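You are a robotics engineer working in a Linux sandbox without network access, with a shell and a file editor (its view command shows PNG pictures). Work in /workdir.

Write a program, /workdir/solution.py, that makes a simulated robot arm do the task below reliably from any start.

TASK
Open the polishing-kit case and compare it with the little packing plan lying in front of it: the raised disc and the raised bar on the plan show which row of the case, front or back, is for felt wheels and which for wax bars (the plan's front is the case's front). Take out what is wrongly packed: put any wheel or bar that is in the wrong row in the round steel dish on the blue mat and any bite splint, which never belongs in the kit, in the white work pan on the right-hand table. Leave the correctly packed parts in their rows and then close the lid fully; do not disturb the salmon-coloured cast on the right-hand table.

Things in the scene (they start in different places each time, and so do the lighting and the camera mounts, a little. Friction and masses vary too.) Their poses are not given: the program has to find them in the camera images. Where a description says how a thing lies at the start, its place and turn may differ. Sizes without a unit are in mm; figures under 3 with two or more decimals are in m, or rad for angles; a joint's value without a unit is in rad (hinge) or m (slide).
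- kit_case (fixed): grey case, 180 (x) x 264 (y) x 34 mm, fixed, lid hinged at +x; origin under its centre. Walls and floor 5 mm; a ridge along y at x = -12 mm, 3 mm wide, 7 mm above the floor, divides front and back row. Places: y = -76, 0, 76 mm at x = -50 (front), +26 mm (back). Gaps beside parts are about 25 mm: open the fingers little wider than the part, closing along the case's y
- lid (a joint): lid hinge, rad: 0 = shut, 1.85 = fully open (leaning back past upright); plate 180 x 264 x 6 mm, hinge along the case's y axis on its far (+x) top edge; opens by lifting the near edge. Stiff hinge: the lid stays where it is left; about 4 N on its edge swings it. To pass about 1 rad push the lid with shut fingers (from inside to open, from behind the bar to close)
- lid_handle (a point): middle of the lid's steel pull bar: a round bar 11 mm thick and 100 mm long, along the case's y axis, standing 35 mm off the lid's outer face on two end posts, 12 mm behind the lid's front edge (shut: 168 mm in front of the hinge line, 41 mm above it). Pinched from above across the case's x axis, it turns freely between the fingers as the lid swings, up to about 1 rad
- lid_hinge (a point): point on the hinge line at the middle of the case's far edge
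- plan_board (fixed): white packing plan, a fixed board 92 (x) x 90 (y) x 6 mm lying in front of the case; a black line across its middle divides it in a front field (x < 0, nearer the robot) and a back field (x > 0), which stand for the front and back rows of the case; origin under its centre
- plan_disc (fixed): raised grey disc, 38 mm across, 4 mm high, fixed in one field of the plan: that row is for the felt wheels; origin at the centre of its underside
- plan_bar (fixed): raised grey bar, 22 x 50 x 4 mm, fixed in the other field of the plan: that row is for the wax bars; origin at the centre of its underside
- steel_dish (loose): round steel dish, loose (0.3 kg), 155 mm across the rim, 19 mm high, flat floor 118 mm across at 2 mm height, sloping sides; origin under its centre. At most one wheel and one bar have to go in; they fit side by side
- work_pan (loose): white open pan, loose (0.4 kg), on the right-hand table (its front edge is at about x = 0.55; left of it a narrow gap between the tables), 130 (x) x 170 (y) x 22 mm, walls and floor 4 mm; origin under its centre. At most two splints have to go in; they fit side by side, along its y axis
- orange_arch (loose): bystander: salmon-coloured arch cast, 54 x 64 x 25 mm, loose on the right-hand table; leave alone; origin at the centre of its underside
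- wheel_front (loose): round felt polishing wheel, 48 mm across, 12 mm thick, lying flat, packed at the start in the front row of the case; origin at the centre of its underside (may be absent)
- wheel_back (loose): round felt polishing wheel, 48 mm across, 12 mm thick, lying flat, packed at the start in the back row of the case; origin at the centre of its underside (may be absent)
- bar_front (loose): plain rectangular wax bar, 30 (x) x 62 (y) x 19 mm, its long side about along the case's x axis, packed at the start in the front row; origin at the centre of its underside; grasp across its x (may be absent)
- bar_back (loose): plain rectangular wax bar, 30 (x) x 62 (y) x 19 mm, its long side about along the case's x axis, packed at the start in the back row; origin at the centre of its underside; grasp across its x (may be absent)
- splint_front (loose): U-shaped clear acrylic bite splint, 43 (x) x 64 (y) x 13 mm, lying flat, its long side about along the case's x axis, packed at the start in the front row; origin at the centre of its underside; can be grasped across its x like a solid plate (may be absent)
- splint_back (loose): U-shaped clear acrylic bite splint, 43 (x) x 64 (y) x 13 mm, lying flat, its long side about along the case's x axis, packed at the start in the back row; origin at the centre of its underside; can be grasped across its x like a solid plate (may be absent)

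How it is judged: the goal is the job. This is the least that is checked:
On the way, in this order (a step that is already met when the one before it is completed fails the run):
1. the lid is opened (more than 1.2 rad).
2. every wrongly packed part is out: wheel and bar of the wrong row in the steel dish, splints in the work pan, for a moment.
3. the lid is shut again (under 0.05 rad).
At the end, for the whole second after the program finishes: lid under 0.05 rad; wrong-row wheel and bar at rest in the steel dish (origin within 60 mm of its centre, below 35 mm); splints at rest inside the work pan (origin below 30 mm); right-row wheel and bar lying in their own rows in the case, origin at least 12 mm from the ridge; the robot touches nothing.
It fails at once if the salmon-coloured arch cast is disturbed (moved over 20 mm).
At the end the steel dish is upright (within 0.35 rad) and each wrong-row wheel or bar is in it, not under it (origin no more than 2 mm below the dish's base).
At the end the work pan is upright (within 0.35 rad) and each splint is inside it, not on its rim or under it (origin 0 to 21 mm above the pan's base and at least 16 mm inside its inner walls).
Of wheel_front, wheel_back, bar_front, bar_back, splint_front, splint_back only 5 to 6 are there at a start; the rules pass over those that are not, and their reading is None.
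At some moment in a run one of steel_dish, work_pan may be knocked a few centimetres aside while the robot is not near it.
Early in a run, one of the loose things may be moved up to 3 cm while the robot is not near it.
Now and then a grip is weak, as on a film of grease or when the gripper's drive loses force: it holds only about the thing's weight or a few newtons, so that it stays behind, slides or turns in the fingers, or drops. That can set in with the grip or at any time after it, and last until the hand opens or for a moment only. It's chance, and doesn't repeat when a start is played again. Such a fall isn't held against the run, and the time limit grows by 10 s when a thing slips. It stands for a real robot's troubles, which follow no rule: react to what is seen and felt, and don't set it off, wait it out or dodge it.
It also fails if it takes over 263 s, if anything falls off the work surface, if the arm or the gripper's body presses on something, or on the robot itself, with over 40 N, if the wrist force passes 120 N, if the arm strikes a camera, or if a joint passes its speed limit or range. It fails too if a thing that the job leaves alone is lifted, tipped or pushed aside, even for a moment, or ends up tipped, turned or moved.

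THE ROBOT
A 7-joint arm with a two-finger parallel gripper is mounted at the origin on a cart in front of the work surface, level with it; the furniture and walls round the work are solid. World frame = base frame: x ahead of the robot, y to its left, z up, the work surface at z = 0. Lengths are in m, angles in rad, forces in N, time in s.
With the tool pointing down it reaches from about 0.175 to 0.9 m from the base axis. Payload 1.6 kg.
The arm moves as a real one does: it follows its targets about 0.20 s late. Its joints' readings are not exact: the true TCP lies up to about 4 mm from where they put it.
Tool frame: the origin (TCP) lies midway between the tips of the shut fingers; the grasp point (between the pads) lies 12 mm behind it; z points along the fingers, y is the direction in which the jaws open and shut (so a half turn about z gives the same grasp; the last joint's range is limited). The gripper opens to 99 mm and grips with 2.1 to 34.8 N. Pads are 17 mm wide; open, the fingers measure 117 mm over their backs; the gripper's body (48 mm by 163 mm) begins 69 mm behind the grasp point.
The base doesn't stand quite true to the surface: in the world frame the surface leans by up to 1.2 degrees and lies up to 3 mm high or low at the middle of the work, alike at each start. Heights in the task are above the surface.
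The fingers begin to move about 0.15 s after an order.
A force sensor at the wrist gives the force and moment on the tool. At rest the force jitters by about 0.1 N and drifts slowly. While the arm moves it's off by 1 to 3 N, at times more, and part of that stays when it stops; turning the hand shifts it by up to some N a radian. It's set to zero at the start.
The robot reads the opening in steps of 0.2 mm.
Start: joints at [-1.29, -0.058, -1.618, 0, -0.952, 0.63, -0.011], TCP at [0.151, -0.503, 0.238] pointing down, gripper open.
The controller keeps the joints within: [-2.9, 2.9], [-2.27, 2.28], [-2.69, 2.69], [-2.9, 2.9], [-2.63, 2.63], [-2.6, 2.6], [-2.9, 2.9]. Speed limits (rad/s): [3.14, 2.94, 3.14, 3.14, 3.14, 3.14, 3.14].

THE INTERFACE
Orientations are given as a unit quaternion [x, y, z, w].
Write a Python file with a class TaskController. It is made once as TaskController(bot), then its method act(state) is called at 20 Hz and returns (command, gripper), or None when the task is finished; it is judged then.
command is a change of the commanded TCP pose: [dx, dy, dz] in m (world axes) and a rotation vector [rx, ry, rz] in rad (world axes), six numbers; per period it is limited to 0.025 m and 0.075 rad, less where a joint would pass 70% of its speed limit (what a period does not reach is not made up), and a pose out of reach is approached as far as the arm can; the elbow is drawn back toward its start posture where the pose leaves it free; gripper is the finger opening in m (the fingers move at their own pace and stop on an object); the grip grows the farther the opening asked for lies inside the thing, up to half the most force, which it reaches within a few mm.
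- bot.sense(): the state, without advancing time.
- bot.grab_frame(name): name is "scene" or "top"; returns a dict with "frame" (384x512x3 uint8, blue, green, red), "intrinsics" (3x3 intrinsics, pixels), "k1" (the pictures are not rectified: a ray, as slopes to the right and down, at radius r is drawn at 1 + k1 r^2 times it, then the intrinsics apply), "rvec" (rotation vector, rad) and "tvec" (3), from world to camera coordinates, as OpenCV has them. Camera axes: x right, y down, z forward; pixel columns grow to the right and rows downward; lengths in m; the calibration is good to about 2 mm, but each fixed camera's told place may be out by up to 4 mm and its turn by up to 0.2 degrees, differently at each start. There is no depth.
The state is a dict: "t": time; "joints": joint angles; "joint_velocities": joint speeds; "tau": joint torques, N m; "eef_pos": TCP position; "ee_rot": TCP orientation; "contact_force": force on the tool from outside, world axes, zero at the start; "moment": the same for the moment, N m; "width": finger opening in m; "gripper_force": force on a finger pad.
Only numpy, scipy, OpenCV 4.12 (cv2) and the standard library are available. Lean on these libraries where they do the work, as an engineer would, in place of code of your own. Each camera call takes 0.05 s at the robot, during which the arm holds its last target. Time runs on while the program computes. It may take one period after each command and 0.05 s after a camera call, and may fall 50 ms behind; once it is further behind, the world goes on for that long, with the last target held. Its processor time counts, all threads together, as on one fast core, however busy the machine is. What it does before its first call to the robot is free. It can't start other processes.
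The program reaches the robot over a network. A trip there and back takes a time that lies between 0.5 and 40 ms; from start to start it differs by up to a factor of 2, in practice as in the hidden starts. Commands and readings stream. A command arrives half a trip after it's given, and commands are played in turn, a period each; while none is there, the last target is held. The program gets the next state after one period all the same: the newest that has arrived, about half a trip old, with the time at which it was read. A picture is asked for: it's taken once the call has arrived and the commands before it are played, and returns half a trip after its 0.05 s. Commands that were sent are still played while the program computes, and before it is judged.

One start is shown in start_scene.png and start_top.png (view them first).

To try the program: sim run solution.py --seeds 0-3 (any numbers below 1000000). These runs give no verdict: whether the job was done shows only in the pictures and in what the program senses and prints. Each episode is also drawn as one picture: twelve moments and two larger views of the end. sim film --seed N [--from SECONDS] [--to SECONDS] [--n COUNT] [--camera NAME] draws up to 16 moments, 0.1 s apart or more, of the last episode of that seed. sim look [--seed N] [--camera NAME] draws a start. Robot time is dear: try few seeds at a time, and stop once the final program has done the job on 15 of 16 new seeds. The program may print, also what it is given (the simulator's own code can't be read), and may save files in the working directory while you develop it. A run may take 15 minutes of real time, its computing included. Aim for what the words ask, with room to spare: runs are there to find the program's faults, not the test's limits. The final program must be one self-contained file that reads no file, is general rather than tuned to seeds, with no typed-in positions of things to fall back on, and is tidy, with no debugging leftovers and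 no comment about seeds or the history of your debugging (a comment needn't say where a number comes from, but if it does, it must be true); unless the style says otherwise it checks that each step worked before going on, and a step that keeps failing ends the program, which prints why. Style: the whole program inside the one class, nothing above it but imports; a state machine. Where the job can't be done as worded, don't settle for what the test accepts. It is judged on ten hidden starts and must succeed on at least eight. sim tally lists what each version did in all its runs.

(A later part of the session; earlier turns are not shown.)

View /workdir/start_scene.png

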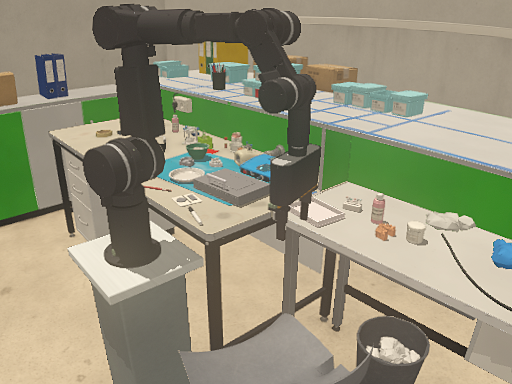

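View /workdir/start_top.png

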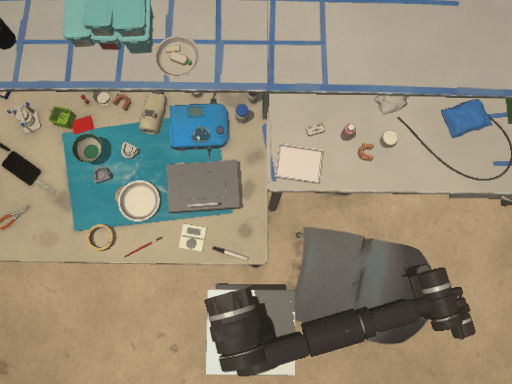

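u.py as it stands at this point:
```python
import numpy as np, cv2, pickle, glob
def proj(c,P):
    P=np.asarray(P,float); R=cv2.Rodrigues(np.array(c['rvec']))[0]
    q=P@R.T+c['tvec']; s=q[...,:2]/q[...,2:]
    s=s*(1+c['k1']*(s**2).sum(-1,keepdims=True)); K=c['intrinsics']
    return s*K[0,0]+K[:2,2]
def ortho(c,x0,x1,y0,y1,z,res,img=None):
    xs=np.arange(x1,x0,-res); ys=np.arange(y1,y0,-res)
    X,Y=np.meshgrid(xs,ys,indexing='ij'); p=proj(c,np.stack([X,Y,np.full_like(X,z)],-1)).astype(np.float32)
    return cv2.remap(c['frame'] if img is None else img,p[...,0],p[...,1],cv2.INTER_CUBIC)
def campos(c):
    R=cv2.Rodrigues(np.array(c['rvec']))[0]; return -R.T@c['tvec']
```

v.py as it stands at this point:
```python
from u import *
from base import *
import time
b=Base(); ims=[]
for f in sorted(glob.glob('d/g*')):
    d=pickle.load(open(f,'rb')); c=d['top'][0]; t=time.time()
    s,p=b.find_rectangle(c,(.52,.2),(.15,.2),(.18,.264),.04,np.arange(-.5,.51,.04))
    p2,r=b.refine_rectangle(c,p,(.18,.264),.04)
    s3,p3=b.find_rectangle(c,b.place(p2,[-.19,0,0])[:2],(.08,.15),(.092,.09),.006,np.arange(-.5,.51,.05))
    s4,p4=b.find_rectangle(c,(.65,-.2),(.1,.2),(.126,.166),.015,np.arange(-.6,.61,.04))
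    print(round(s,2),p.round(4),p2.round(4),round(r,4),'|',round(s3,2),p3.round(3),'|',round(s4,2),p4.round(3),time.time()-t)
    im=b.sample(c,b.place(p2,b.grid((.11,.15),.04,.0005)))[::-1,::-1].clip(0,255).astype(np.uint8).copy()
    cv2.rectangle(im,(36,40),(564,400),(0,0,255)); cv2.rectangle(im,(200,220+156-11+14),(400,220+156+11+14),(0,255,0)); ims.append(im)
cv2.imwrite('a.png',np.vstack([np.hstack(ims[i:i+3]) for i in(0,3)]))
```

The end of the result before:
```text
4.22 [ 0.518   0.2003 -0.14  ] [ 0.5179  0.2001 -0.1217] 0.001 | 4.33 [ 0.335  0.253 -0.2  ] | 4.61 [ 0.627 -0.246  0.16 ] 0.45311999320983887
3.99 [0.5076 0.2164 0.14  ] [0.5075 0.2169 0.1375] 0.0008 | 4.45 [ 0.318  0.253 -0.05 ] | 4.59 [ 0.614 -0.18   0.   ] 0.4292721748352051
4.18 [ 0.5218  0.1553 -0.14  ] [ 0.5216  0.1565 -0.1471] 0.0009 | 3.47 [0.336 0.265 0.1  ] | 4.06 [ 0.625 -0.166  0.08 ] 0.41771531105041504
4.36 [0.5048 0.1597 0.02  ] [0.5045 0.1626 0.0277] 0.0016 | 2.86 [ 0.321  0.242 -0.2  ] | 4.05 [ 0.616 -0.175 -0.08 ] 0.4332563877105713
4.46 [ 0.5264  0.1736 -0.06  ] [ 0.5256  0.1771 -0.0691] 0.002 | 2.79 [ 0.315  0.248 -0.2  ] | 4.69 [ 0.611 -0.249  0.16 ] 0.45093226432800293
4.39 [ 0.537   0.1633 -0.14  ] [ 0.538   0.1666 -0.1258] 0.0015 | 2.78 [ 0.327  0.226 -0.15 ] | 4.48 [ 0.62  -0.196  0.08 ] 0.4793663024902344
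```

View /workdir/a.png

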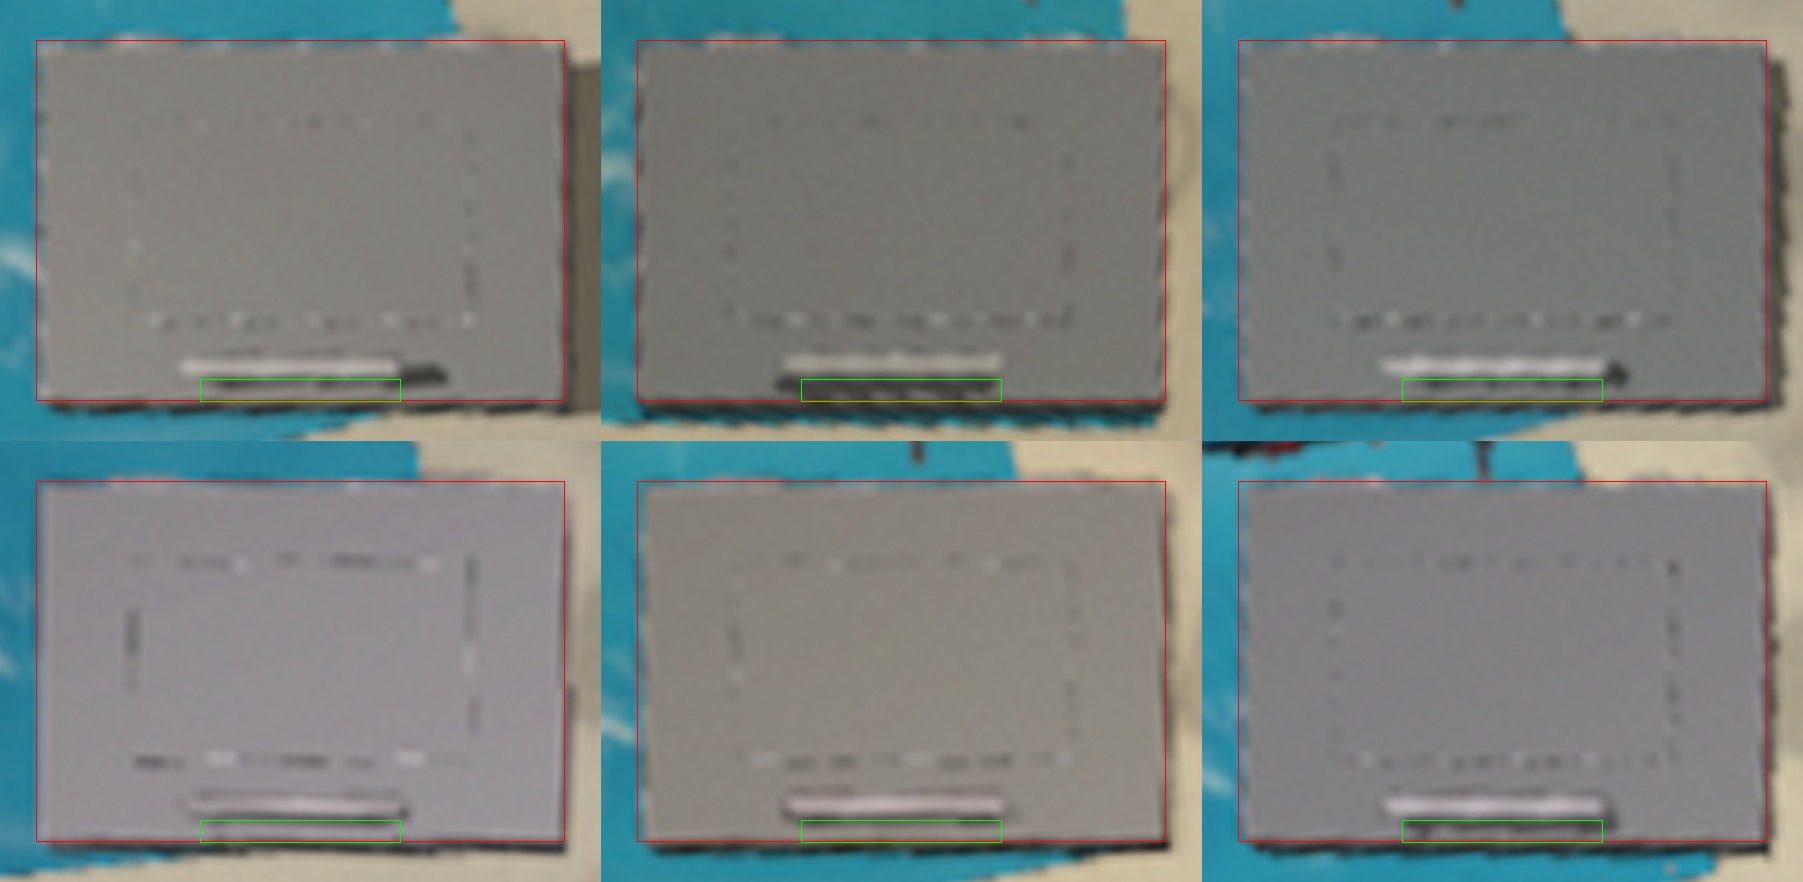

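```bash
cd /workdir; cp base.py ex.py; cat >> ex.py <<'E'

import pickle
class TaskController(Base):
    def __init__(s, bot):
        s.bot=bot; s.gen=None; s.log=[]; s.shots={}; s.tag=''
    def act(s, st):
        s.st=st
        if s.gen is None:
            s.p=np.array(st['eef_pos']); s.R=Rotation.from_quat(st['ee_rot']); s.grip=.099
            s.h=s.heading(); s.gen=s.main()
        s.log.append((s.tag,st,s.p.copy()))
        try: return next(s.gen)
        except StopIteration:
            pickle.dump((s.log,s.shots),open('d/e_%d.pkl'%int(abs(s.shots['start']['top']['tvec'][0])*1e6),'wb')); return None
    def heading(s):
        x=Rotation.from_quat(s.st['ee_rot']).apply([-1,0,0]); return np.arctan2(x[1],x[0])
    def step(s,p,h):
        R=Rotation.from_euler('zx',[0,np.pi]); R=Rotation.from_euler('z',h+np.pi)*R
        c=np.r_[p-s.p,(R*s.R.inv()).as_rotvec()]; s.p=np.array(p); s.R=R; s.h=h
        return c,s.grip
    def wait(s,t):
        for _ in range(round(t*20)): yield s.step(s.p,s.h)
    def move(s,p,h=None,v=.3,settle=.4):
        p0,h0=s.p,s.h; p=np.array(p); h=h0 if h is None else h
        d=np.linalg.norm(p-p0)
        n=int(20*max(1.5*d/v,1.5*abs(h-h0)/1.2,np.sqrt(6*d/1.5)))+1
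        for i in range(1,n+1):
            u=i/n; u=u*u*(3-2*u); yield s.step(p0+(p-p0)*u,h0+(h-h0)*u)
        yield from s.wait(settle)
    def touch(s,d,dist,v=.012,lim=3):
        f0=s.st['contact_force'].copy(); d=np.array(d); p0=s.p
        for i in range(int(dist/v*20)):
            yield s.step(s.p+d*v/20,s.h)
            if -(s.st['contact_force']-f0)@d>lim: break
        q=s.st['eef_pos'].copy()
        yield from s.move(p0)
        return q
    def shot(s,n):
        s.shots[n]={k:s.bot.grab_frame(k) for k in('top','scene')}
    def main(s):
        s.shot('start'); c=s.shots['start']['top']
        _,p=s.find_rectangle(c,(.52,.2),(.15,.2),(.18,.264),.04,np.arange(-.5,.51,.04))
        C,_=s.refine_rectangle(c,p,(.18,.264),.04); s.shots['C']=C; print(C)
        W=lambda *l:s.place(C,l); D=lambda *l:s.place((0,0,C[2]),l)
        L=lambda q:s.place((0,0,-C[2]),q-[*C[:2],0]).round(4)
        s.grip=0; yaw=C[2]
        yield from s.move(W(0,-.1,.15),yaw)
        print('err',s.st['eef_pos']-s.p,s.heading()-s.h,s.st['joints'])
        for xy in((.06,-.11),(.06,.11),(-.06,.11),(-.06,-.11)):
            yield from s.move(W(*xy,.1),settle=0); yield from s.move(W(*xy,.056)); s.tag='z'
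            q=yield from s.touch([0,0,-1],.03); print('z',L(q)); s.tag=''
            yield from s.move(W(*xy,.1),settle=0)
        z=q[2]-.01
        for h in(yaw,yaw+np.pi/2):
          for a,d in(((-.115,-.09),(1,0,0)),((.115,-.09),(-1,0,0)),((-.05,-.157),(0,1,0))):
            yield from s.move(W(*a,.1),h,settle=0); yield from s.move(W(*a,z)); s.tag='side'
            q=yield from s.touch(D(*d),.03); print(d,L(q)); s.tag=''
            if d[0]==1: 
                if h==yaw: dx=L(q)[0]+.0985
            yield from s.move(W(*a,.1),settle=0)
        dz=z+.01-.04
        H=lambda t:W(.09+dx-.168*np.cos(t)+.041*np.sin(t),0,.034+dz+.168*np.sin(t)+.041*np.cos(t)-.010)
        s.grip=.04
        yield from s.move(H(0)+[0,0,.04]); yield from s.move(H(0)); s.tag='open'
        s.grip=0; yield from s.wait(.8)
        f0=s.st['contact_force'].copy(); print('grip',s.st['width'],s.st['gripper_force'],f0)
        for i,t in enumerate(np.arange(0,1.76,.0125)):
            yield s.step(H(t),s.h)
            if i%8==0: print(round(t,2),s.place((0,0,-C[2]),s.st['contact_force']).round(1),round(s.st['width'],4),round(s.st['gripper_force'],1),(s.st['eef_pos']-s.p).round(4))
            if np.linalg.norm(s.st['contact_force'])>25: break
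        yield from s.wait(.4); s.shot('held')
        s.grip=.026; yield from s.wait(.6); s.tag=''
        yield from s.move(s.p+[0,0,.07]); print(s.st['joints'])
        yield from s.move([.3,-.25,.27],0); s.shot('open'); print(s.st['joints'])
E
sim run ex.py --seeds 0; ls pics
```

```text
seed 0: ran (64.29 s, 0.23 s of it while the program computed)
  peaks (forces smoothed over 0.04 s; joint_speed as a share of its limit): {'wrist_N': 21.2, 'joint_speed': 0.33}
  printed:
    [ 0.52143054  0.1565139  -0.14633845]
    err [-0.00015894 -0.00059904  0.00063567] -0.0009127262490735144 [ 1.00551686e-01 -4.73597245e-02 -1.77822088e+00 -2.68329622e-04
     -8.99698481e-01  5.09805534e-01  2.47845765e-01]
    z [ 0.0601 -0.1101  0.0427]
    z [0.06   0.1099 0.0406]
    z [-0.0599  0.1099  0.0403]
    z [-0.06   -0.1101  0.0425]
    (1, 0, 0) [-0.0999 -0.0903  0.0326]
    (-1, 0, 0) [ 0.0966 -0.0901  0.0328]
    (0, 1, 0) [-0.05   -0.1391  0.0327]
    (1, 0, 0) [-0.0987 -0.0902  0.0326]
    (-1, 0, 0) [ 0.0954 -0.0901  0.0328]
    (0, 1, 0) [-0.05   -0.1404  0.0327]
    grip 0.010578 17.386031448841095 [ -8.79225069 -12.49387223   5.27699983]
    0.0 [ -7.1 -13.8   5.3] 0.0106 17.4 [-0.0009  0.0001  0.0004]
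    0.1 [ -6.8 -11.9  -2.8] 0.0106 17.4 [-0.0038  0.0006 -0.0087]
    0.2 [ -9.5 -10.4  -1.4] 0.0106 17.4 [-0.0048  0.0008 -0.0077]
    0.3 [-10.4 -10.2  -0.4] 0.0106 17.4 [-0.0058  0.0011 -0.007 ]
    0.4 [-11.2 -10.    0.8] 0.0106 17.4 [-0.0068  0.0014 -0.0062]
    0.5 [-12.8 -10.    3.3] 0.0106 17.4 [-0.008   0.0017 -0.0055]
    0.6 [-14.4  -9.3   5.7] 0.0106 17.4 [-0.0091  0.002  -0.0045]
    0.7 [-15.   -9.3   9.1] 0.0106 17.4 [-0.0101  0.0023 -0.0033]
    0.8 [-16.7  -9.2  12.6] 0.0106 17.4 [-0.0108  0.0025 -0.0018]
    [ 2.69180706e-01  1.98440648e-02 -1.52042997e+00  5.38744301e-04
     -9.28330159e-01  6.73614039e-01 -1.15509324e+00]
    [-7.08915365e-01 -4.20687870e-01 -1.84186686e+00  7.06273110e-04
     -1.11957324e+00  6.00381639e-01 -7.10627707e-01]
seed 0 drawn, picture: /workdir/pics/film_7_0.png
1 run
film_7_0.png
```

View /workdir/pics/film_7_0.png

```bash
cd /workdir; python3 -c "import matplotlib; print(matplotlib.__version__)"; cat > v.py <<'E'
from u import *
np.set_printoptions(precision=4,suppress=True,linewidth=200)
log,sh=pickle.load(open(glob.glob('d/e_*')[0],'rb'))
for i,(tag,st,p) in enumerate(log):
    if i%16==0 or (tag=='z' and st['t']<7) : print(tag,round(st['t'],2),st['contact_force'].round(1),st['eef_pos'],st['eef_pos']-p,round(st['joints'][6],2),round(st['width'],4))
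E
python3 v.py
```

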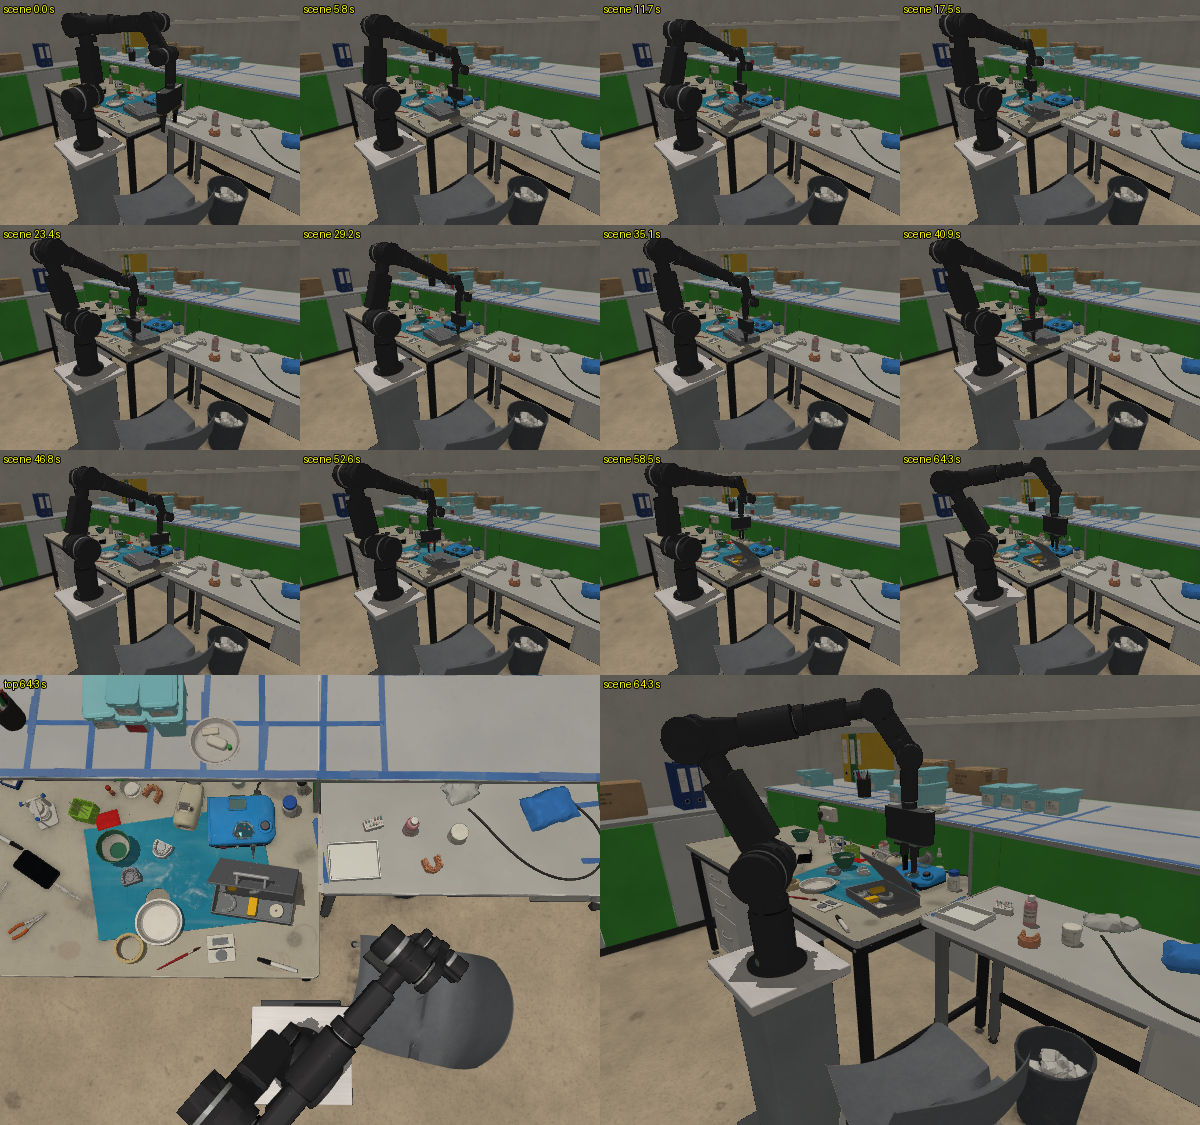

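```text
 0.0 [0. 0. 0.] [ 0.151  -0.5027  0.2383] [0. 0. 0.] -0.01 0.0991
 1.14 [-0.7  0.3 -0. ] [ 0.1831 -0.453   0.2309] [-0.0191 -0.0309  0.0053] -0.02 0.0005
 1.94 [-2.  -0.2 -0.3] [ 0.2877 -0.2895  0.2055] [-0.0293 -0.0481  0.0084] 0.04 0.0005
 2.74 [-4.9 -0.2 -1.1] [ 0.4098 -0.0947  0.1745] [-0.0275 -0.0427  0.0072] 0.21 0.0005
 3.54 [-6.1 -2.4 -0.9] [0.4951 0.0395 0.1531] [-0.0097 -0.0148  0.0026] 0.25 0.0005
 4.34 [-7.5 -2.6 -0.1] [0.5112 0.0566 0.1479] [-0.0174  0.0061  0.0167] 0.24 0.0005
 5.14 [-7.5 -3.  -1.3] [0.5651 0.0391 0.0748] [0.0003 0.0002 0.0188] 0.2 0.0005
z 5.59 [-6.8 -2.6 -0.1] [0.5652 0.0389 0.0572] [ 0.0005 -0.0001  0.0018] 0.2 0.0005
z 5.64 [-6.7 -2.6 -0.1] [0.5652 0.0389 0.0572] [ 0.0005 -0.0001  0.0024] 0.2 0.0005
z 5.69 [-6.6 -2.7  0.1] [0.5652 0.0388 0.0569] [ 0.0005 -0.0001  0.0027] 0.2 0.0005
z 5.74 [-6.4 -2.7  0.2] [0.5652 0.0388 0.0565] [ 0.0005 -0.0001  0.0029] 0.2 0.0005
z 5.79 [-6.5 -2.8  0.2] [0.5651 0.0388 0.056 ] [ 0.0004 -0.0001  0.003 ] 0.2 0.0005
z 5.84 [-6.4 -2.7 -0.1] [0.565  0.0388 0.0553] [ 0.0003 -0.0001  0.0029] 0.2 0.0005
z 5.89 [-6.6 -2.8  0.1] [0.5649 0.0388 0.0545] [ 0.0002 -0.0001  0.0027] 0.2 0.0005
z 5.94 [-6.4 -2.6 -0. ] [0.5648 0.0388 0.0538] [ 0.0001 -0.0001  0.0026] 0.2 0.0005
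z 5.99 [-6.4 -2.3 -0. ] [0.5648 0.0388 0.0532] [ 0.     -0.0001  0.0026] 0.2 0.0005
z 6.04 [-6.5 -2.6  0. ] [0.5648 0.0388 0.0525] [ 0.     -0.0001  0.0025] 0.2 0.0005
z 6.09 [-6.5 -2.4 -0.2] [0.5648 0.0388 0.0519] [ 0.     -0.0001  0.0025] 0.2 0.0005
z 6.14 [-6.7 -2.4 -0.1] [0.5648 0.0388 0.0513] [ 0.     -0.0001  0.0025] 0.2 0.0005
z 6.19 [-6.6 -2.6 -0.1] [0.5648 0.0388 0.0507] [ 0.     -0.0001  0.0025] 0.2 0.0005
z 6.24 [-6.7 -2.5 -0.1] [0.5648 0.0388 0.0501] [ 0.     -0.0001  0.0025] 0.2 0.0005
z 6.29 [-6.7 -2.8 -0. ] [0.5648 0.0388 0.0495] [ 0.     -0.0001  0.0025] 0.2 0.0005
z 6.34 [-6.6 -2.5 -0. ] [0.5648 0.0388 0.049 ] [ 0.     -0.0001  0.0026] 0.2 0.0005
z 6.39 [-6.5 -2.6 -0. ] [0.5648 0.0388 0.0483] [ 0.     -0.0001  0.0025] 0.2 0.0005
z 6.44 [-6.7 -2.5 -0.1] [0.5648 0.0388 0.0477] [ 0.     -0.0001  0.0025] 0.2 0.0005
z 6.49 [-6.7 -2.5 -0.1] [0.5648 0.0388 0.0471] [ 0.     -0.0001  0.0025] 0.2 0.0005
z 6.54 [-6.8 -2.7  0.1] [0.5648 0.0388 0.0465] [ 0.     -0.0001  0.0025] 0.2 0.0005
z 6.59 [-6.7 -2.5 -0.1] [0.5648 0.0388 0.0459] [ 0.     -0.0001  0.0025] 0.2 0.0005
z 6.64 [-6.6 -2.6  0.1] [0.5648 0.0388 0.0453] [ 0.     -0.0001  0.0025] 0.2 0.0005
z 6.69 [-6.4 -2.4  0.1] [0.5648 0.0388 0.0447] [ 0.     -0.0001  0.0025] 0.2 0.0005
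z 6.74 [-6.7 -2.4  0. ] [0.5648 0.0388 0.0441] [ 0.     -0.0001  0.0025] 0.2 0.0005
z 6.79 [-6.7 -2.5 -0.1] [0.5648 0.0388 0.0435] [ 0.     -0.0001  0.0025] 0.2 0.0005
z 6.84 [-6.7 -2.5 -0. ] [0.5648 0.0388 0.0429] [ 0.     -0.0001  0.0025] 0.2 0.0005
z 6.89 [-8.7 -2.6 12. ] [0.5648 0.0388 0.0427] [ 0.     -0.0001  0.0029] 0.2 0.0005
z 6.94 [-9.5 -2.5 12.2] [0.5648 0.0388 0.0427] [ 0.     -0.0001  0.0017] 0.2 0.0005
z 6.99 [-9.4 -2.5 12.6] [0.5648 0.0388 0.0427] [ 0.     -0.0001 -0.0013] 0.2 0.0005
z 7.54 [-6.4 -2.3 -0.2] [0.5649 0.0388 0.0559] [ 0.0002 -0.0001 -0.0001] 0.2 0.0005
 8.34 [-6.9 -3.6  0.7] [0.5664 0.047  0.0999] [-0.0037 -0.0286 -0.0001] 0.22 0.0005
 9.14 [-6.2 -2.2  0.4] [0.5924 0.2287 0.0991] [-0.0042 -0.0267 -0.0009] 0.5 0.0005
 9.94 [-6.6 -2.5  0.2] [0.5967 0.2562 0.057 ] [-0.0002 -0.0004  0.001 ] 0.54 0.0005
z 10.74 [-6.5 -2.7  0.2] [0.5968 0.2565 0.0501] [-0.     -0.0001  0.0025] 0.54 0.0005
z 11.54 [-7.5 -2.9  5.8] [0.5969 0.2565 0.0406] [ 0.     -0.0001  0.0026] 0.54 0.0005
 12.34 [-6.6 -2.4 -0.1] [0.5967 0.2564 0.0561] [-0.0001 -0.0002 -0.0055] 0.54 0.0005
 13.14 [-6.  -3.3  0.1] [0.557  0.2621 0.0986] [ 0.0443 -0.0069 -0.0014] 0.58 0.0005
 13.94 [-7.3 -2.6 -0.6] [0.4771 0.2729 0.0614] [-0.001  -0.0012  0.0054] 0.66 0.0005
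z 14.74 [-6.7 -2.6 -0.2] [0.4782 0.274  0.0527] [ 0.0001 -0.0001  0.0027] 0.66 0.0005
z 15.54 [-6.8 -2.8 -0. ] [0.4781 0.274  0.0429] [ 0.     -0.0001  0.0025] 0.66 0.0005
z 16.34 [-6.6 -2.7  0.2] [0.4789 0.2744 0.0558] [ 0.0008  0.0003 -0.0002] 0.66 0.0005
 17.14 [-6.4 -1.6  0.6] [0.4789 0.2731 0.0989] [ 0.0035  0.018  -0.0011] 0.65 0.0005
 17.94 [-6.8 -2.2  0.6] [0.4522 0.0962 0.1009] [0.0055 0.0347 0.0009] 0.35 0.0005
 18.74 [-6.8 -2.6  0. ] [0.4452 0.0564 0.057 ] [-0.0008 -0.      0.001 ] 0.26 0.0005
z 19.54 [-6.5 -2.6  0.2] [0.446  0.0563 0.0507] [ 0.     -0.0001  0.0025] 0.26 0.0005
z 20.34 [-9.6 -3.1 14.4] [0.4461 0.0563 0.0424] [ 0.     -0.0001 -0.0016] 0.26 0.0005
 21.14 [-6.6 -2.2 -0.4] [0.4452 0.0562 0.0577] [-0.0009 -0.0002 -0.0167] 0.26 0.0005
 21.94 [-6.7 -1.8  0.5] [0.4057 0.0778 0.1004] [ 0.0112 -0.0064  0.0019] 0.32 0.0005
 22.74 [-6.6 -2.6  0.2] [0.3945 0.0842 0.0339] [-0.     -0.0001  0.0014] 0.34 0.0005
side 23.54 [-6.6 -2.3  0.1] [0.4005 0.0833 0.0326] [-0.0023  0.0003  0.0002] 0.34 0.0005
side 24.34 [-8.6 -0.9  1.5] [0.4095 0.0818 0.0326] [-0.0029  0.0002  0.0002] 0.33 0.0005
 25.14 [-6.6 -2.7 -0. ] [0.3952 0.084  0.033 ] [ 0.0007 -0.0003 -0.0011] 0.34 0.0005
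 25.94 [-7.1 -2.6  0.1] [0.4029 0.0834 0.0998] [-0.0272  0.0044 -0.0002] 0.33 0.0005
 26.74 [-6.8 -3.  -0.1] [0.5846 0.0564 0.098 ] [-0.033  0.005 -0.002] 0.23 0.0005
 27.54 [-6.5 -2.5 -0.6] [0.6203 0.0505 0.0361] [-0.0018 -0.0002  0.0036] 0.22 0.0005
side 28.34 [-6.6 -2.4  0.1] [0.618  0.0507 0.0328] [ 0.0025 -0.0009  0.0003] 0.22 0.0005
side 29.14 [-6.3 -2.8  0.1] [0.6084 0.0526 0.0327] [ 0.0023 -0.0004  0.0002] 0.22 0.0005
side 29.94 [-6.9 -2.  -0.3] [0.6075 0.0532 0.0334] [-0.0146  0.0025  0.0009] 0.22 0.0005
 30.74 [-7.3 -1.7 -0.3] [0.6218 0.0506 0.0563] [-0.0003 -0.0001 -0.0313] 0.22 0.0005
 31.54 [-6.2 -2.6  0.8] [0.5324 0.0286 0.1001] [0.0507 0.0121 0.0001] 0.19 0.0005
 32.34 [-6.3 -2.9 -0.9] [0.4481 0.0085 0.0508] [-0.0009 -0.      0.0183] 0.15 0.0005
side 33.14 [-6.3 -2.3 -0.1] [0.4497 0.0105 0.0329] [-0.0001 -0.0027  0.0005] 0.16 0.0005
side 33.94 [-6.6 -2.7  0.1] [0.4508 0.0203 0.0327] [-0.0003 -0.0024  0.0002] 0.18 0.0005
side 34.74 [-6.4 -2.3  0.5] [0.4514 0.0214 0.0328] [0.0023 0.0129 0.0003] 0.18 0.0005
 35.54 [-6.6 -3.   0.1] [0.4485 0.0085 0.0562] [-0.0006 -0.     -0.0315] 0.15 0.0005
 36.34 [-7.5 -4.5  0.1] [0.4412 0.0183 0.0996] [ 0.0057 -0.009  -0.0004] -0.04 0.0005
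 37.14 [-7.5 -9.4  0.2] [0.4114 0.0597 0.0999] [ 0.0068 -0.0105 -0.0001] -0.8 0.0005
 37.94 [ -5.  -11.8   1.2] [0.3955 0.0835 0.0953] [ 0.0009 -0.0007  0.0245] -1.22 0.0005
side 38.74 [ -5.3 -11.6  -0. ] [0.3951 0.0842 0.0336] [-0.0006  0.0001  0.0011] -1.23 0.0005
side 39.54 [ -5.2 -11.8  -0.1] [0.4029 0.0829 0.0327] [-0.0023  0.0002  0.0002] -1.24 0.0005
side 40.34 [-10.3 -10.    4.8] [0.4107 0.0817 0.0326] [-0.002   0.0001  0.0001] -1.24 0.0005
 41.14 [ -5.  -11.5  -0.2] [0.3946 0.0841 0.033 ] [ 0.     -0.0002 -0.0118] -1.23 0.0005
 41.94 [ -5.5 -12.2   0.1] [0.4157 0.0814 0.1002] [-0.0378  0.0058  0.0002] -1.25 0.0005
 42.74 [ -4.4 -12.1   0.1] [0.6021 0.0536 0.0973] [-0.0199  0.0029 -0.0027] -1.35 0.0005
 43.54 [ -5.2 -11.7  -0.3] [0.6214 0.0505 0.0339] [-0.0007 -0.0002  0.0014] -1.35 0.0005
side 44.34 [ -5.5 -11.7  -0.3] [0.6168 0.051  0.0328] [ 0.0024 -0.0008  0.0003] -1.35 0.0005
side 45.14 [ -5.2 -12.   -0. ] [0.6072 0.0527 0.0327] [ 0.0023 -0.0005  0.0002] -1.35 0.0005
side 45.94 [ -5.1 -11.7  -0.5] [0.6094 0.0532 0.0334] [-0.0127  0.0025  0.0009] -1.35 0.0005
 46.74 [ -6.  -11.6   0. ] [0.6218 0.0507 0.0563] [-0.0003 -0.     -0.0313] -1.35 0.0005
 47.54 [ -4.8 -11.7  -0.7] [0.5324 0.0287 0.1001] [0.0507 0.0122 0.0001] -1.38 0.0005
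 48.34 [ -4.6 -11.5  -0.6] [0.4481 0.0085 0.0508] [-0.0009  0.      0.0183] -1.42 0.0005
side 49.14 [ -5.5 -11.4   0.2] [0.4497 0.0105 0.0329] [-0.0001 -0.0027  0.0005] -1.41 0.0005
side 49.94 [ -5.1 -11.8   0. ] [0.4508 0.0203 0.0327] [-0.0003 -0.0024  0.0002] -1.39 0.0005
side 50.74 [ -4.9 -11.6   0.3] [0.4505 0.0142 0.0328] [0.0014 0.0057 0.0003] -1.41 0.0005
 51.54 [ -5.2 -11.8  -0. ] [0.45   0.0084 0.0735] [ 0.001  -0.0001 -0.0249] -1.42 0.0005
 52.34 [ -5.4 -11.2   0.3] [0.4443 0.1295 0.1055] [ 0.0014 -0.0368 -0.0019] -1.16 0.0401
 53.14 [ -4.7 -11.3   1. ] [0.444  0.168  0.0951] [ 0.0011 -0.0001  0.0225] -1.08 0.0401
open 53.94 [ -5.2 -11.9   0. ] [0.443 0.168 0.068] [ 0.0002 -0.0001  0.0005] -1.08 0.013
open 54.74 [ -7.1 -11.6  -2.7] [0.4423 0.1681 0.0692] [-0.0034  0.0005 -0.0087] -1.08 0.0106
open 55.54 [-11.6  -8.6  -0.6] [0.4536 0.1667 0.1022] [-0.0055  0.001  -0.0075] -1.09 0.0106
open 56.34 [-14.1  -7.3   2. ] [0.4709 0.1645 0.1324] [-0.0076  0.0016 -0.0058] -1.1 0.0106
open 57.14 [-16.1  -6.8   7.7] [0.4933 0.1614 0.1584] [-0.0097  0.0022 -0.0037] -1.12 0.0106
open 57.94 [-17.7  -6.8  15.3] [0.5209 0.1576 0.18  ] [-0.0109  0.0026 -0.0007] -1.15 0.0106
open 58.87 [ -5.  -11.4  -0.1] [0.5383 0.1547 0.1854] [0.0027 0.0003 0.0028] -1.16 0.0246
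 59.67 [ -4.8 -11.    0.6] [0.5365 0.1543 0.2251] [ 0.0009 -0.0002 -0.0259] -1.16 0.0261
 60.47 [ -5.5 -11.    0.3] [0.5314 0.1476 0.2527] [ 0.01    0.0175 -0.001 ] -1.14 0.0261
 61.27 [-7.5 -9.2  0.2] [0.4504 0.0066 0.2601] [ 0.0288  0.0479 -0.0009] -0.91 0.0261
 62.07 [-8.2 -5.  -0.5] [ 0.3388 -0.1847  0.2682] [ 0.0206  0.0341 -0.0004] -0.75 0.0261
 62.87 [-7.1 -3.2 -0.1] [ 0.3003 -0.2494  0.2702] [0.0003 0.0006 0.0002] -0.71 0.0261
Traceback (most recent call last):
  File "<string>", line 1, in <module>
    import matplotlib; print(matplotlib.__version__)
    ^^^^^^^^^^^^^^^^^
ModuleNotFoundError: No module named 'matplotlib'
```

```bash
cd /workdir; python3 - <<'E'
s=open('ex.py').read()
i=s.index("        yield from s.move(W(0,-.1,.15),yaw)")
s=s[:i]+'''        yield from s.move(W(-.06,-.11,.1),yaw+np.pi/2,settle=0); yield from s.move(W(-.06,-.11,.056))
        q=yield from s.touch([0,0,-1],.03); dz=q[2]-.04; z=q[2]-.01
        off=[]
        for a,d in(((-.115,-.11),(1,0,0)),((-.06,-.157),(0,1,0))):
            yield from s.move(W(*a,.06),settle=0); yield from s.move(W(*a,z))
            q=yield from s.touch(D(*d),.03); off.append(L(q))
            yield from s.move(W(*a,.06),settle=0)
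        dx=off[0][0]+.097; dy=off[1][1]+.1403; print('off',dx,dy,dz)
        H=lambda t:W(.09+dx-.168*np.cos(t)+.041*np.sin(t),dy,.034+dz+.168*np.sin(t)+.041*np.cos(t)-.010)
        def swing(a,b):
            s.grip=.028
            yield from s.move(H(a)+[0,0,.06]); yield from s.move(H(a)); s.tag='open'
            f0=s.st['contact_force'].copy()
            s.grip=0; yield from s.wait(.8)
            print('grip',s.st['width'],s.st['gripper_force'],s.st['contact_force']-f0)
            e=np.zeros(3)
            for i,t in enumerate(np.linspace(a,b,110)):
                f=s.st['contact_force']-f0
                r=H(t)-W(.09+dx,dy,.024+dz); r/=np.linalg.norm(r); Y=D(0,1,0)
                e+=3e-5*(r*(f@r)+Y*(f@Y))
                yield s.step(H(t)+e,s.h)
                if i%6==0: print(round(t,2),s.place((0,0,-C[2]),f).round(1),round(s.st['width'],4),round(s.st['gripper_force'],1),e.round(4))
                if np.linalg.norm(f)>30: break
            yield from s.wait(.4); print(s.st['contact_force']-f0)
            s.grip=.026; yield from s.wait(.6); s.tag=''
            yield from s.move(s.p+[0,0,.07]); print(s.st['joints'])
        yield from s.move(s.p+[0,0,.06],settle=0)
        s.T=1.75
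        yield from swing(0,1.75)
        yield from s.move([.3,-.25,.27],0); s.shot('open'); print(s.st['joints'])
        yield from s.move(H(1.75)+[0,0,.06],yaw+np.pi/2)
        yield from swing(1.75,0)
        yield from s.move([.3,-.25,.27],0); s.shot('shut')
'''
open('ex.py','w').write(s)
E
rm d/e_*; sim run ex.py --seeds 1
```

```text
seed 1: ran (46.97 s, 0.23 s of it while the program computed)
  peaks (forces smoothed over 0.04 s; joint_speed as a share of its limit): {'wrist_N': 14.65, 'joint_speed': 0.25}
  printed:
    [0.50803962 0.21698403 0.13723831]
    off 0.0031000000000000055 -0.003899999999999987 0.0019910285231064945
    grip 0.010578 17.40004688501358 [-0.98502543 -0.96759635  6.02894087]
    0.0 [-1.1 -0.8  6. ] 0.0106 17.4 [-0.0001 -0.      0.    ]
    0.1 [ 2.1 -1.9 -3.7] 0.0106 17.4 [-0.0001 -0.0002  0.    ]
    0.19 [-0.7  0.8 -4.1] 0.0106 17.4 [ 0.0003 -0.0002 -0.0001]
    0.29 [-3.3  2.6 -2. ] 0.0106 17.4 [ 0.0002  0.0002 -0.0001]
    0.39 [-4.3  1.3 -1.4] 0.0106 17.4 [-0.0003  0.0005  0.0002]
    0.48 [-5.6  1.3 -0.9] 0.0106 17.4 [-0.0008  0.0007  0.0006]
    0.58 [-5.1  0.9 -0.2] 0.0106 17.4 [-0.0012  0.0008  0.001 ]
    0.67 [-5.1  0.2  0.6] 0.0106 17.4 [-0.0016  0.0008  0.0015]
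    0.77 [-5.4  0.7  1. ] 0.0106 17.4 [-0.0019  0.0009  0.0019]
    0.87 [-5.5  1.   2. ] 0.0106 17.4 [-0.0023  0.001   0.0026]
    0.96 [-5.2  0.2  2.8] 0.0106 17.4 [-0.0026  0.001   0.0033]
    1.06 [-5.3  0.1  4.5] 0.0106 17.4 [-0.0029  0.001   0.0042]
    1.16 [-4.6 -0.   5.3] 0.0106 17.4 [-0.0032  0.001   0.0052]
    1.25 [-3.7 -0.5  4.8] 0.0106 17.4 [-0.0033  0.0009  0.0062]
    1.35 [-3.3 -0.3  5.6] 0.0103 17.4 [-0.0033  0.0008  0.0072]
    1.44 [-2.8  0.2  4. ] 0.0103 17.4 [-0.0032  0.0009  0.0081]
    1.54 [-2.3 -0.3  5.2] 0.0101 17.6 [-0.0031  0.0009  0.0089]
    1.64 [-1.6 -0.3  5. ] 0.0096 17.6 [-0.0029  0.0009  0.0096]
    1.73 [-0.5  0.3  4.6] 0.0093 17.4 [-0.0026  0.0009  0.0103]
    [-0.02709791  0.1117535   4.31008046]
    [ 3.31277545e-01  4.04880658e-01 -1.08394437e+00  6.64518064e-04
     -7.95169850e-01  8.58345512e-01 -1.37677025e+00]
    [-7.09159639e-01 -4.21028499e-01 -1.84252920e+00  6.60931705e-04
     -1.11702632e+00  6.02683980e-01 -7.10552778e-01]
    grip 0.010578 17.400000393390656 [-1.346483   -0.45198463 -0.23555254]
    1.75 [-1.4 -0.3 -0.2] 0.0106 17.4 [-0. -0. -0.]
    1.65 [ 2.5 -0.4 -1.5] 0.0106 17.4 [-0.0001 -0.0001 -0.0002]
    1.56 [ 2.3  0.4 -2.2] 0.0106 17.4 [-0.0001 -0.0001 -0.0005]
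    1.46 [ 3.4 -0.1  2.3] 0.0106 17.4 [-0.0001 -0.0001 -0.0003]
    1.36 [ 3.6 -0.4  5.7] 0.0106 17.4 [-0.     -0.0001  0.0006]
    1.27 [2.8 0.7 5.3] 0.0106 17.4 [-0.0001 -0.0001  0.0016]
    1.17 [1.8 1.  4.4] 0.0106 17.4 [-0.0002  0.      0.0024]
    1.08 [2.3 1.5 0.2] 0.0106 17.4 [-0.0003  0.0002  0.0027]
    0.98 [2.5 0.3 0.8] 0.0106 17.4 [-0.0003  0.0003  0.0027]
    0.88 [ 1.  -0.9  3.1] 0.0106 17.4 [-0.0003  0.0002  0.0028]
    0.79 [ 2.8 -1.3  0. ] 0.0106 17.4 [-0.0003  0.      0.0029]
    0.69 [ 1.6 -0.2  2. ] 0.0106 17.4 [-0.0003 -0.0001  0.0029]
    0.59 [ 0.9 -0.3  0.5] 0.0106 17.4 [-0.0004 -0.0001  0.003 ]
    0.5 [ 1.7 -1.9  0.5] 0.0106 17.4 [-0.0004 -0.0003  0.003 ]
    0.4 [ 1.6 -0.5  0.8] 0.0106 17.4 [-0.0002 -0.0005  0.0029]
    0.31 [0.9 0.7 1.6] 0.0106 17.4 [-0.0001 -0.0005  0.0028]
    0.21 [ 0.7 -1.3  1.5] 0.0106 17.4 [-0.0002 -0.0005  0.0029]
    0.11 [ 0.8 -1.7  1.6] 0.0106 17.4 [-0.0002 -0.0008  0.0029]
    0.02 [ 1.2 -1.8  1.2] 0.0106 17.4 [-0.0001 -0.001   0.0029]
    [1.89953617 0.67964803 1.33830332]
    [ 4.21848145e-01 -1.17405296e-01 -1.86441713e+00  7.47863599e-04
     -9.20697504e-01  4.75001200e-01 -1.28638268e+00]
seed 1 drawn, picture: /workdir/pics/film_8_1.png
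1 run
```

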